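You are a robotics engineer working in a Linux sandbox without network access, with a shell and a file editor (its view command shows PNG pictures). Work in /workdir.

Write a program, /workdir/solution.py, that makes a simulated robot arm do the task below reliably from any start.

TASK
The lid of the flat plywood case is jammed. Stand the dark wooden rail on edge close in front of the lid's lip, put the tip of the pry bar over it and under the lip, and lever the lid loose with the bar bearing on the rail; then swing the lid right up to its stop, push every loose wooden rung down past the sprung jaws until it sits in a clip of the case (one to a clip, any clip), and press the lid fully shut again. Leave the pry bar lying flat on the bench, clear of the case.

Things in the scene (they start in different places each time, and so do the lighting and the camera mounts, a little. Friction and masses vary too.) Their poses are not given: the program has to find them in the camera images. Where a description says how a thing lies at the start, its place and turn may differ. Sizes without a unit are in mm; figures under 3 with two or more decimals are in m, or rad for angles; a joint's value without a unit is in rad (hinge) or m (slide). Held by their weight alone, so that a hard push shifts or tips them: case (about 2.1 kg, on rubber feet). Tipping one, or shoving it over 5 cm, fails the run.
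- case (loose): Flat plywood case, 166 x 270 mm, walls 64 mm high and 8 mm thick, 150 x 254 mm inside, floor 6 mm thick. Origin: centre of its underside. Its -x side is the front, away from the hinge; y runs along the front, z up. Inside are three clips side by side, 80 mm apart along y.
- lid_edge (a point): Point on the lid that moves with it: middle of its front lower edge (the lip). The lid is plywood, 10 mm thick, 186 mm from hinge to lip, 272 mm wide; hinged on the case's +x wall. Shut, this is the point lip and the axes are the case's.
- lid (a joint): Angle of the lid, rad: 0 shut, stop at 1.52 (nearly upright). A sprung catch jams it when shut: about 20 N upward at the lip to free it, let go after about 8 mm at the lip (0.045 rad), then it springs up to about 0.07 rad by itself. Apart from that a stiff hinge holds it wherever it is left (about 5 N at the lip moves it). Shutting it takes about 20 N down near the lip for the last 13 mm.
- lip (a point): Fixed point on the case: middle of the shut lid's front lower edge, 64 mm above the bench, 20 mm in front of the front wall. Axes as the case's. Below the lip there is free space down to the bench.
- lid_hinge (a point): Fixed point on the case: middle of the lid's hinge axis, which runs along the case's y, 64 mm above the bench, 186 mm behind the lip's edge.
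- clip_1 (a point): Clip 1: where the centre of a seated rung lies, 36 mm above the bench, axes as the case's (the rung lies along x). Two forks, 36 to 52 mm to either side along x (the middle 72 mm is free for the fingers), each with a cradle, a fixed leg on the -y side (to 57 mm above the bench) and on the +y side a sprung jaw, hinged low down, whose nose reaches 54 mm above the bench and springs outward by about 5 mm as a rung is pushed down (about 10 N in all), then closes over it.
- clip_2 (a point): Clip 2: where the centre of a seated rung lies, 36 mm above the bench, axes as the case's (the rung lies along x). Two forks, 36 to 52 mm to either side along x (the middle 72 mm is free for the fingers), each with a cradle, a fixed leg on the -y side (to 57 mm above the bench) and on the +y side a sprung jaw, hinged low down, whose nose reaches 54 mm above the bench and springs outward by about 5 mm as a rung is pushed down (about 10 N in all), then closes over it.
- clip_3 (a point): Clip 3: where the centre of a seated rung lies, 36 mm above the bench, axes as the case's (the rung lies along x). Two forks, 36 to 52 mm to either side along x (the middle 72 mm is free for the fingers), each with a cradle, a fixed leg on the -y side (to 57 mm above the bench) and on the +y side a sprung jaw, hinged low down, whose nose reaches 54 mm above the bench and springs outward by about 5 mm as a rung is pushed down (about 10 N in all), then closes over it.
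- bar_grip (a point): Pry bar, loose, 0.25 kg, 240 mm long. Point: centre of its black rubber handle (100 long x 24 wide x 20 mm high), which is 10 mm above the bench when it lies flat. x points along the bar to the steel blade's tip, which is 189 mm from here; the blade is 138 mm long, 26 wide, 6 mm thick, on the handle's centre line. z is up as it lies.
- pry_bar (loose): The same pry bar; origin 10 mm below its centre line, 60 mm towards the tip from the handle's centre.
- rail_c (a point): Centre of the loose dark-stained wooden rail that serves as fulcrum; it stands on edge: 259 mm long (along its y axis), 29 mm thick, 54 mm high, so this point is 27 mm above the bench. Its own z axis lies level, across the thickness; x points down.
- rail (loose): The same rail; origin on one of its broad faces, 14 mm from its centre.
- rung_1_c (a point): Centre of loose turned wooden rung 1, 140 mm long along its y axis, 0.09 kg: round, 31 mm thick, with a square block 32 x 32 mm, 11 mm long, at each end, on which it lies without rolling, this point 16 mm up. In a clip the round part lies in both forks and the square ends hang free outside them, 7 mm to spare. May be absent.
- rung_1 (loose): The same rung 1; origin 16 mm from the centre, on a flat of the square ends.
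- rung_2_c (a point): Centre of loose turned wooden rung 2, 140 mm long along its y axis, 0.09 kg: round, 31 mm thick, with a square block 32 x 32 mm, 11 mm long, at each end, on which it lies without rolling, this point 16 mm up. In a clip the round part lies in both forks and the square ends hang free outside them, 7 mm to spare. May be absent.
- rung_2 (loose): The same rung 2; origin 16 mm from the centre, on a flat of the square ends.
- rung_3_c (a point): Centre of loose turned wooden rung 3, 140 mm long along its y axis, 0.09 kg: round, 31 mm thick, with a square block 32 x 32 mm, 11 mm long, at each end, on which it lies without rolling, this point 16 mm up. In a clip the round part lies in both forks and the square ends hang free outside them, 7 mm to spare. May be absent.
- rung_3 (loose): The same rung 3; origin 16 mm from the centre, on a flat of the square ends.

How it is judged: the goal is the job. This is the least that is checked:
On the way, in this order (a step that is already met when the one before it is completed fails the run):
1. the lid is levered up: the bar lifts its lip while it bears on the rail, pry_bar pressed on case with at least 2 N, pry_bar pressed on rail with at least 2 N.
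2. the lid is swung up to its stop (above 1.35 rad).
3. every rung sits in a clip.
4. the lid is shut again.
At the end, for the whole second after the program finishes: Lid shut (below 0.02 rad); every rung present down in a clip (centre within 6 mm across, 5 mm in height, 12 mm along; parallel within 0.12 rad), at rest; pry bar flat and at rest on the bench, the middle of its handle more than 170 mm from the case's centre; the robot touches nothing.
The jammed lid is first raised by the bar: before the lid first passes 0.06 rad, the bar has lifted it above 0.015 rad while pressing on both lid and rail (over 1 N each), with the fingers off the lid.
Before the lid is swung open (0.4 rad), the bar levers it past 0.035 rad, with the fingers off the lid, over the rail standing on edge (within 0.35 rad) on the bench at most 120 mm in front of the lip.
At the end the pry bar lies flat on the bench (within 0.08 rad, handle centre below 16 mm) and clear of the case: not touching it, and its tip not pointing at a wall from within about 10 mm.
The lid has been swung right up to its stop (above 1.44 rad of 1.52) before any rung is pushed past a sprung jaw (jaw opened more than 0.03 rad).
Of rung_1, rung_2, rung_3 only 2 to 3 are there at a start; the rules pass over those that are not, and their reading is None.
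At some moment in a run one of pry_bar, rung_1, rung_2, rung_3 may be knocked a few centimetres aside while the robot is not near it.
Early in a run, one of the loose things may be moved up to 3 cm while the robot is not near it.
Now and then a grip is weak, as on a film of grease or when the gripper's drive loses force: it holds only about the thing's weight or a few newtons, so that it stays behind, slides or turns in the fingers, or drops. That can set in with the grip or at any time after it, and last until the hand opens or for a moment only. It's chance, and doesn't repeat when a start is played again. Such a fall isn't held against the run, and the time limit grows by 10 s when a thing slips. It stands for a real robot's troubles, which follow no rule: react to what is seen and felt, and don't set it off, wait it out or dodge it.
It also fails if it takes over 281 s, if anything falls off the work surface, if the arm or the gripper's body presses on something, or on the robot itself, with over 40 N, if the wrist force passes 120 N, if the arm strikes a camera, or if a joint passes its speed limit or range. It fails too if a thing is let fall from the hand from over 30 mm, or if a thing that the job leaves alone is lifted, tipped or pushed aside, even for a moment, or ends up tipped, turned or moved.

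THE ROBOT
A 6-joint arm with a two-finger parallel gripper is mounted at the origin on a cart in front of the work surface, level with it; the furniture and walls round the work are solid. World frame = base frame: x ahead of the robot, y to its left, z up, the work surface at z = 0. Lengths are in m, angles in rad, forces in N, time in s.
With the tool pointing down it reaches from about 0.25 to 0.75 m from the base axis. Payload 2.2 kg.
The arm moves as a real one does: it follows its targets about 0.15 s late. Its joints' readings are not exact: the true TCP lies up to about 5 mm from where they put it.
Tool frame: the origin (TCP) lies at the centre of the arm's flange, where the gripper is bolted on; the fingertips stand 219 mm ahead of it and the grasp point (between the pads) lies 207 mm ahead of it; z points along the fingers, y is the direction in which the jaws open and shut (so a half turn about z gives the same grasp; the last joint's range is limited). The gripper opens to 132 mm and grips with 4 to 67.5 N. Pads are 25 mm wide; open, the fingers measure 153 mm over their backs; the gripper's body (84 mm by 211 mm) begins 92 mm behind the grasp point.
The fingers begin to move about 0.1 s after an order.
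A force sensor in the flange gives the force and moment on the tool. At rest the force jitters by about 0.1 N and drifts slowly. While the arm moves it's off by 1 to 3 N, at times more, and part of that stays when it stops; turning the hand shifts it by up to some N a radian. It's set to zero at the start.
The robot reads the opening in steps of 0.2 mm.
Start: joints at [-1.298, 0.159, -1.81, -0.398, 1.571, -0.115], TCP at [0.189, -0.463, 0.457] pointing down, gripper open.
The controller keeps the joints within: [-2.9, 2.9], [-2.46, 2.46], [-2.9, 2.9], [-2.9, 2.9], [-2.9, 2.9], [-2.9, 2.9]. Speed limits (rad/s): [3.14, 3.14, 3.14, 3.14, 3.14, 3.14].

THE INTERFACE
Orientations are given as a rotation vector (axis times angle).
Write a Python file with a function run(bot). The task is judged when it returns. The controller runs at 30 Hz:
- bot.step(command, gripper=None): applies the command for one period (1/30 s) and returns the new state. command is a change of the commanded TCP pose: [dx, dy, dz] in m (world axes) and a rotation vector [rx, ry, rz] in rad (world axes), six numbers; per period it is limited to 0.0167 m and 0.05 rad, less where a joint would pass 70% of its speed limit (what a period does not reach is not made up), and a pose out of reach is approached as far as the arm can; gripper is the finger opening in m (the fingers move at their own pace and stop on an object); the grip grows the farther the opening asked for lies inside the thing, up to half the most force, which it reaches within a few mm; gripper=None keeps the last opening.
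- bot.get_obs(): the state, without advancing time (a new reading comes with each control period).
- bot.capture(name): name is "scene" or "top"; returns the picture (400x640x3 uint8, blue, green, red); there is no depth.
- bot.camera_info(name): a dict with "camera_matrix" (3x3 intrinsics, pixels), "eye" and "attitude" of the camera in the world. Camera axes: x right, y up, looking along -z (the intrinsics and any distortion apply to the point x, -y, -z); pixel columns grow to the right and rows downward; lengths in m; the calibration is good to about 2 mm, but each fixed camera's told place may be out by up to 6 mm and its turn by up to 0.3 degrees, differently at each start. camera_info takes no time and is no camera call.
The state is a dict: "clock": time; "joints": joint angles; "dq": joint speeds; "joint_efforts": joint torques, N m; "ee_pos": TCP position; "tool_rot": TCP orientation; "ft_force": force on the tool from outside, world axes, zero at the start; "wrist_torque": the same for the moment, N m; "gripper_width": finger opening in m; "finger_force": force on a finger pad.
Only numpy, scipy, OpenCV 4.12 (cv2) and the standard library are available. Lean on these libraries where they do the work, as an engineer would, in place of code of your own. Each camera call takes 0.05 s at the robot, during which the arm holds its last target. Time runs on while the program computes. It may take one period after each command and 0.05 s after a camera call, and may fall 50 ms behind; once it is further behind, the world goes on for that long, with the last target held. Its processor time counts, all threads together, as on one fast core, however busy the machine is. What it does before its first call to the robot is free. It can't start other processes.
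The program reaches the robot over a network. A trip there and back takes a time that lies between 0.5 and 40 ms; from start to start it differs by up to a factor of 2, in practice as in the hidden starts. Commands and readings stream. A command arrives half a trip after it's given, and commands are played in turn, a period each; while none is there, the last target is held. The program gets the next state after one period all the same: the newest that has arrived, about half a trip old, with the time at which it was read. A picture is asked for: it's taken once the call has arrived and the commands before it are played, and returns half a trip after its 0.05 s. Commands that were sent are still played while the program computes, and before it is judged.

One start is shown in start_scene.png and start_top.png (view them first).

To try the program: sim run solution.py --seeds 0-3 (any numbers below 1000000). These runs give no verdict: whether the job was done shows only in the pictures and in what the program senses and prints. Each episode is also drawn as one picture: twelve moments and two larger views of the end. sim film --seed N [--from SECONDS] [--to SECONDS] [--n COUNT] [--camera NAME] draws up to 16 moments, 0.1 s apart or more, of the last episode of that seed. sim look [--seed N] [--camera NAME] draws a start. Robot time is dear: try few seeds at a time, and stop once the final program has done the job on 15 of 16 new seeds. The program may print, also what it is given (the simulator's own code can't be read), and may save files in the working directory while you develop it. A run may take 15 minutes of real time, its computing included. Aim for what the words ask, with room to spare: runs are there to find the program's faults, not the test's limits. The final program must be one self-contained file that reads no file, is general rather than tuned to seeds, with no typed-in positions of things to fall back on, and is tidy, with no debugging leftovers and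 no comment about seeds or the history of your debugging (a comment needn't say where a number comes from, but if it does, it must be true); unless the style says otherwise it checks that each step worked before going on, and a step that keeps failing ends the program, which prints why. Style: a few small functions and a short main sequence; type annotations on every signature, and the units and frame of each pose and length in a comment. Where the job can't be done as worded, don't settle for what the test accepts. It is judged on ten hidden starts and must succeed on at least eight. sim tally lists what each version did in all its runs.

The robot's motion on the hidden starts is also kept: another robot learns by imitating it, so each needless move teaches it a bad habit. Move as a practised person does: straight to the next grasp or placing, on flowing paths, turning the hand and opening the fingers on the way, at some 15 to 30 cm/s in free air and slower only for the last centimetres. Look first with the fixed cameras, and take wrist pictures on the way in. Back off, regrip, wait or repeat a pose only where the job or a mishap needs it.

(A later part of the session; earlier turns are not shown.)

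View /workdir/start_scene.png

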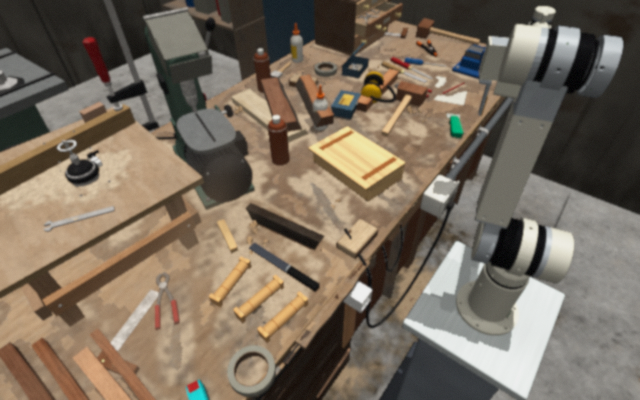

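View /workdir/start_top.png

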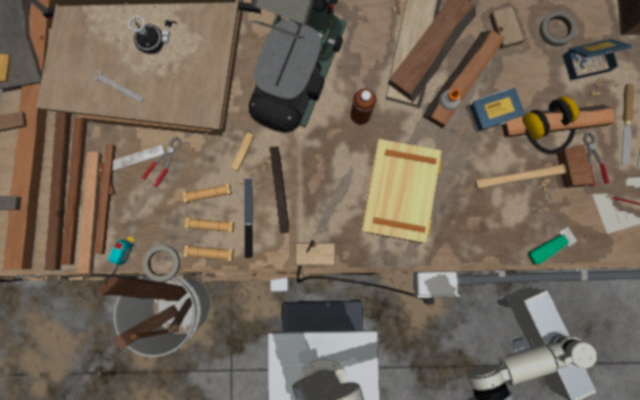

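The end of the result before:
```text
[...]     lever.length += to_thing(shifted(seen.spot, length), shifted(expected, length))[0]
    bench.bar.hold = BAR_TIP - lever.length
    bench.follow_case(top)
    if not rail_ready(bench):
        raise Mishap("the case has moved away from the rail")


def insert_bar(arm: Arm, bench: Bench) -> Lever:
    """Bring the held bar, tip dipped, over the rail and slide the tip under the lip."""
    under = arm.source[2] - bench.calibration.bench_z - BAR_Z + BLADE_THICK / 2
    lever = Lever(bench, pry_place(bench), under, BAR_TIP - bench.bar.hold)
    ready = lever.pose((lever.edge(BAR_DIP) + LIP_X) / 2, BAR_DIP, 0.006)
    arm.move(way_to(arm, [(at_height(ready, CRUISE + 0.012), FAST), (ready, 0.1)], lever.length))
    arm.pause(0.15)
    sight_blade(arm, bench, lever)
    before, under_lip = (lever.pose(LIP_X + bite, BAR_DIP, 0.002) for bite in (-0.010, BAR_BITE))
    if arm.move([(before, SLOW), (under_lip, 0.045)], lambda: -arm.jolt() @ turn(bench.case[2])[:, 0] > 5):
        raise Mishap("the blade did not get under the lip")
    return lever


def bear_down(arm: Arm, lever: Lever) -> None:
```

```bash
cd /workdir && sim film --seed 909 --from 35.5 --to 38.5 --n 16 --camera scene; cat ends.py; ls pics | tail -8; cat replay.py | head -40; cat dev.py | head -60
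```

```text
picture: /workdir/pics/part_66_909.png
import sys,glob,cv2,numpy as np,subprocess,re
# seed:duration ...  -> per seed the top view around the last push and at the end, and the scene view at the end
o=[]
for a in sys.argv[1:]:
    s,T=a.split(':'); T=float(T)
    f=sorted(glob.glob(f'pics/film_*_{s}.png'),key=lambda p:int(p.split('_')[1]))[-1]; im=cv2.imread(f)[675:]
    r=subprocess.run(f'sim film --seed {s} --from {T-6.3:.1f} --to {T-5.3:.1f} --n 2 --camera scene',shell=True,capture_output=True,text=True).stdout
    p=cv2.imread(re.search(r'picture: (\S+)',r)[1]); h=p.shape[0]; w=h*4//3
    c=[cv2.resize(p[int(h*.2):int(h*.6),k*w+int(w*.42):k*w+int(w*.8)],(370,292),interpolation=cv2.INTER_CUBIC) for k in (1,)]
    row=np.hstack([im[40:332,60:520],im[60:352,700:1100]]+c); cv2.putText(row,s,(5,25),0,.9,(0,255,0),2); o.append(row)
cv2.imwrite('pics/a.png',np.vstack(o))
part_63_910.png
part_64_911.png
part_65_909.png
part_66_909.png
part_6_203.png
part_7_300.png
part_8_301.png
part_9_302.png
from an import *
class RB:
    def __init__(s,d): s.d=d;s.k=-1;s.i=-1;s.o=d['im'][0]['obs']
    def capture(s,n): s.k+=1; assert s.d['im'][s.k]['name']==n; return s.d['im'][s.k]['im']
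    def camera_info(s,n): return [i for i in s.d['im'] if i['name']==n][0]['info']
    def get_obs(s): return s.o
    def step(s,c,gripper=None): s.i+=1; s.o=s.d['st'][s.i]; return s.o
L=S.Calibration.learn
def learn(self,seen,read,yaw,noise=.0007):
    dr=S.turn(yaw)[:2,0]; pre=self.offset(seen)@dr; L(self,seen,read,yaw,noise)
    print('learn at',seen[:2],'dir',dr.round(2),'meas %.1f prior %.1f post %.1f'%(1e3*dr@(read[:2]-seen[:2]),1e3*pre,1e3*self.offset(seen)@dr),self.terms*1e3)
S.Calibration.learn=learn
FC=S.Bench.follow_case
def fc(self,top):
    c=self.case; sh=S.open_case_shape(self.lid) if self.lid>.7 else S.lid_shape(self.lid); f=S.fit(top,sh,c,6.); r=FC(self,top); print('case',S.to_thing(f.spot,c)*1e3,'%.1f %.2f %.2f'%(1e3*(f.spot-c)[2],f.sides,f.ends),'adopt' if c is not self.case else '','lid',self.lid,'z',self.calibration.bench_z); return r
S.Bench.follow_case=fc
if __name__=='__main__':
  for s in sys.argv[1:]:
    print('==',s)
    try: S.run(RB(rd(s)))
    except (IndexError,AssertionError) as e: print('diverged',repr(e))
import sys; sys.path.insert(0,'/workdir')
import numpy as np, solution as S, rec
np.set_printoptions(precision=4,suppress=True,linewidth=200)
def run(bot): rec.wrap(S.run,bot)
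```

View /workdir/pics/part_66_909.png

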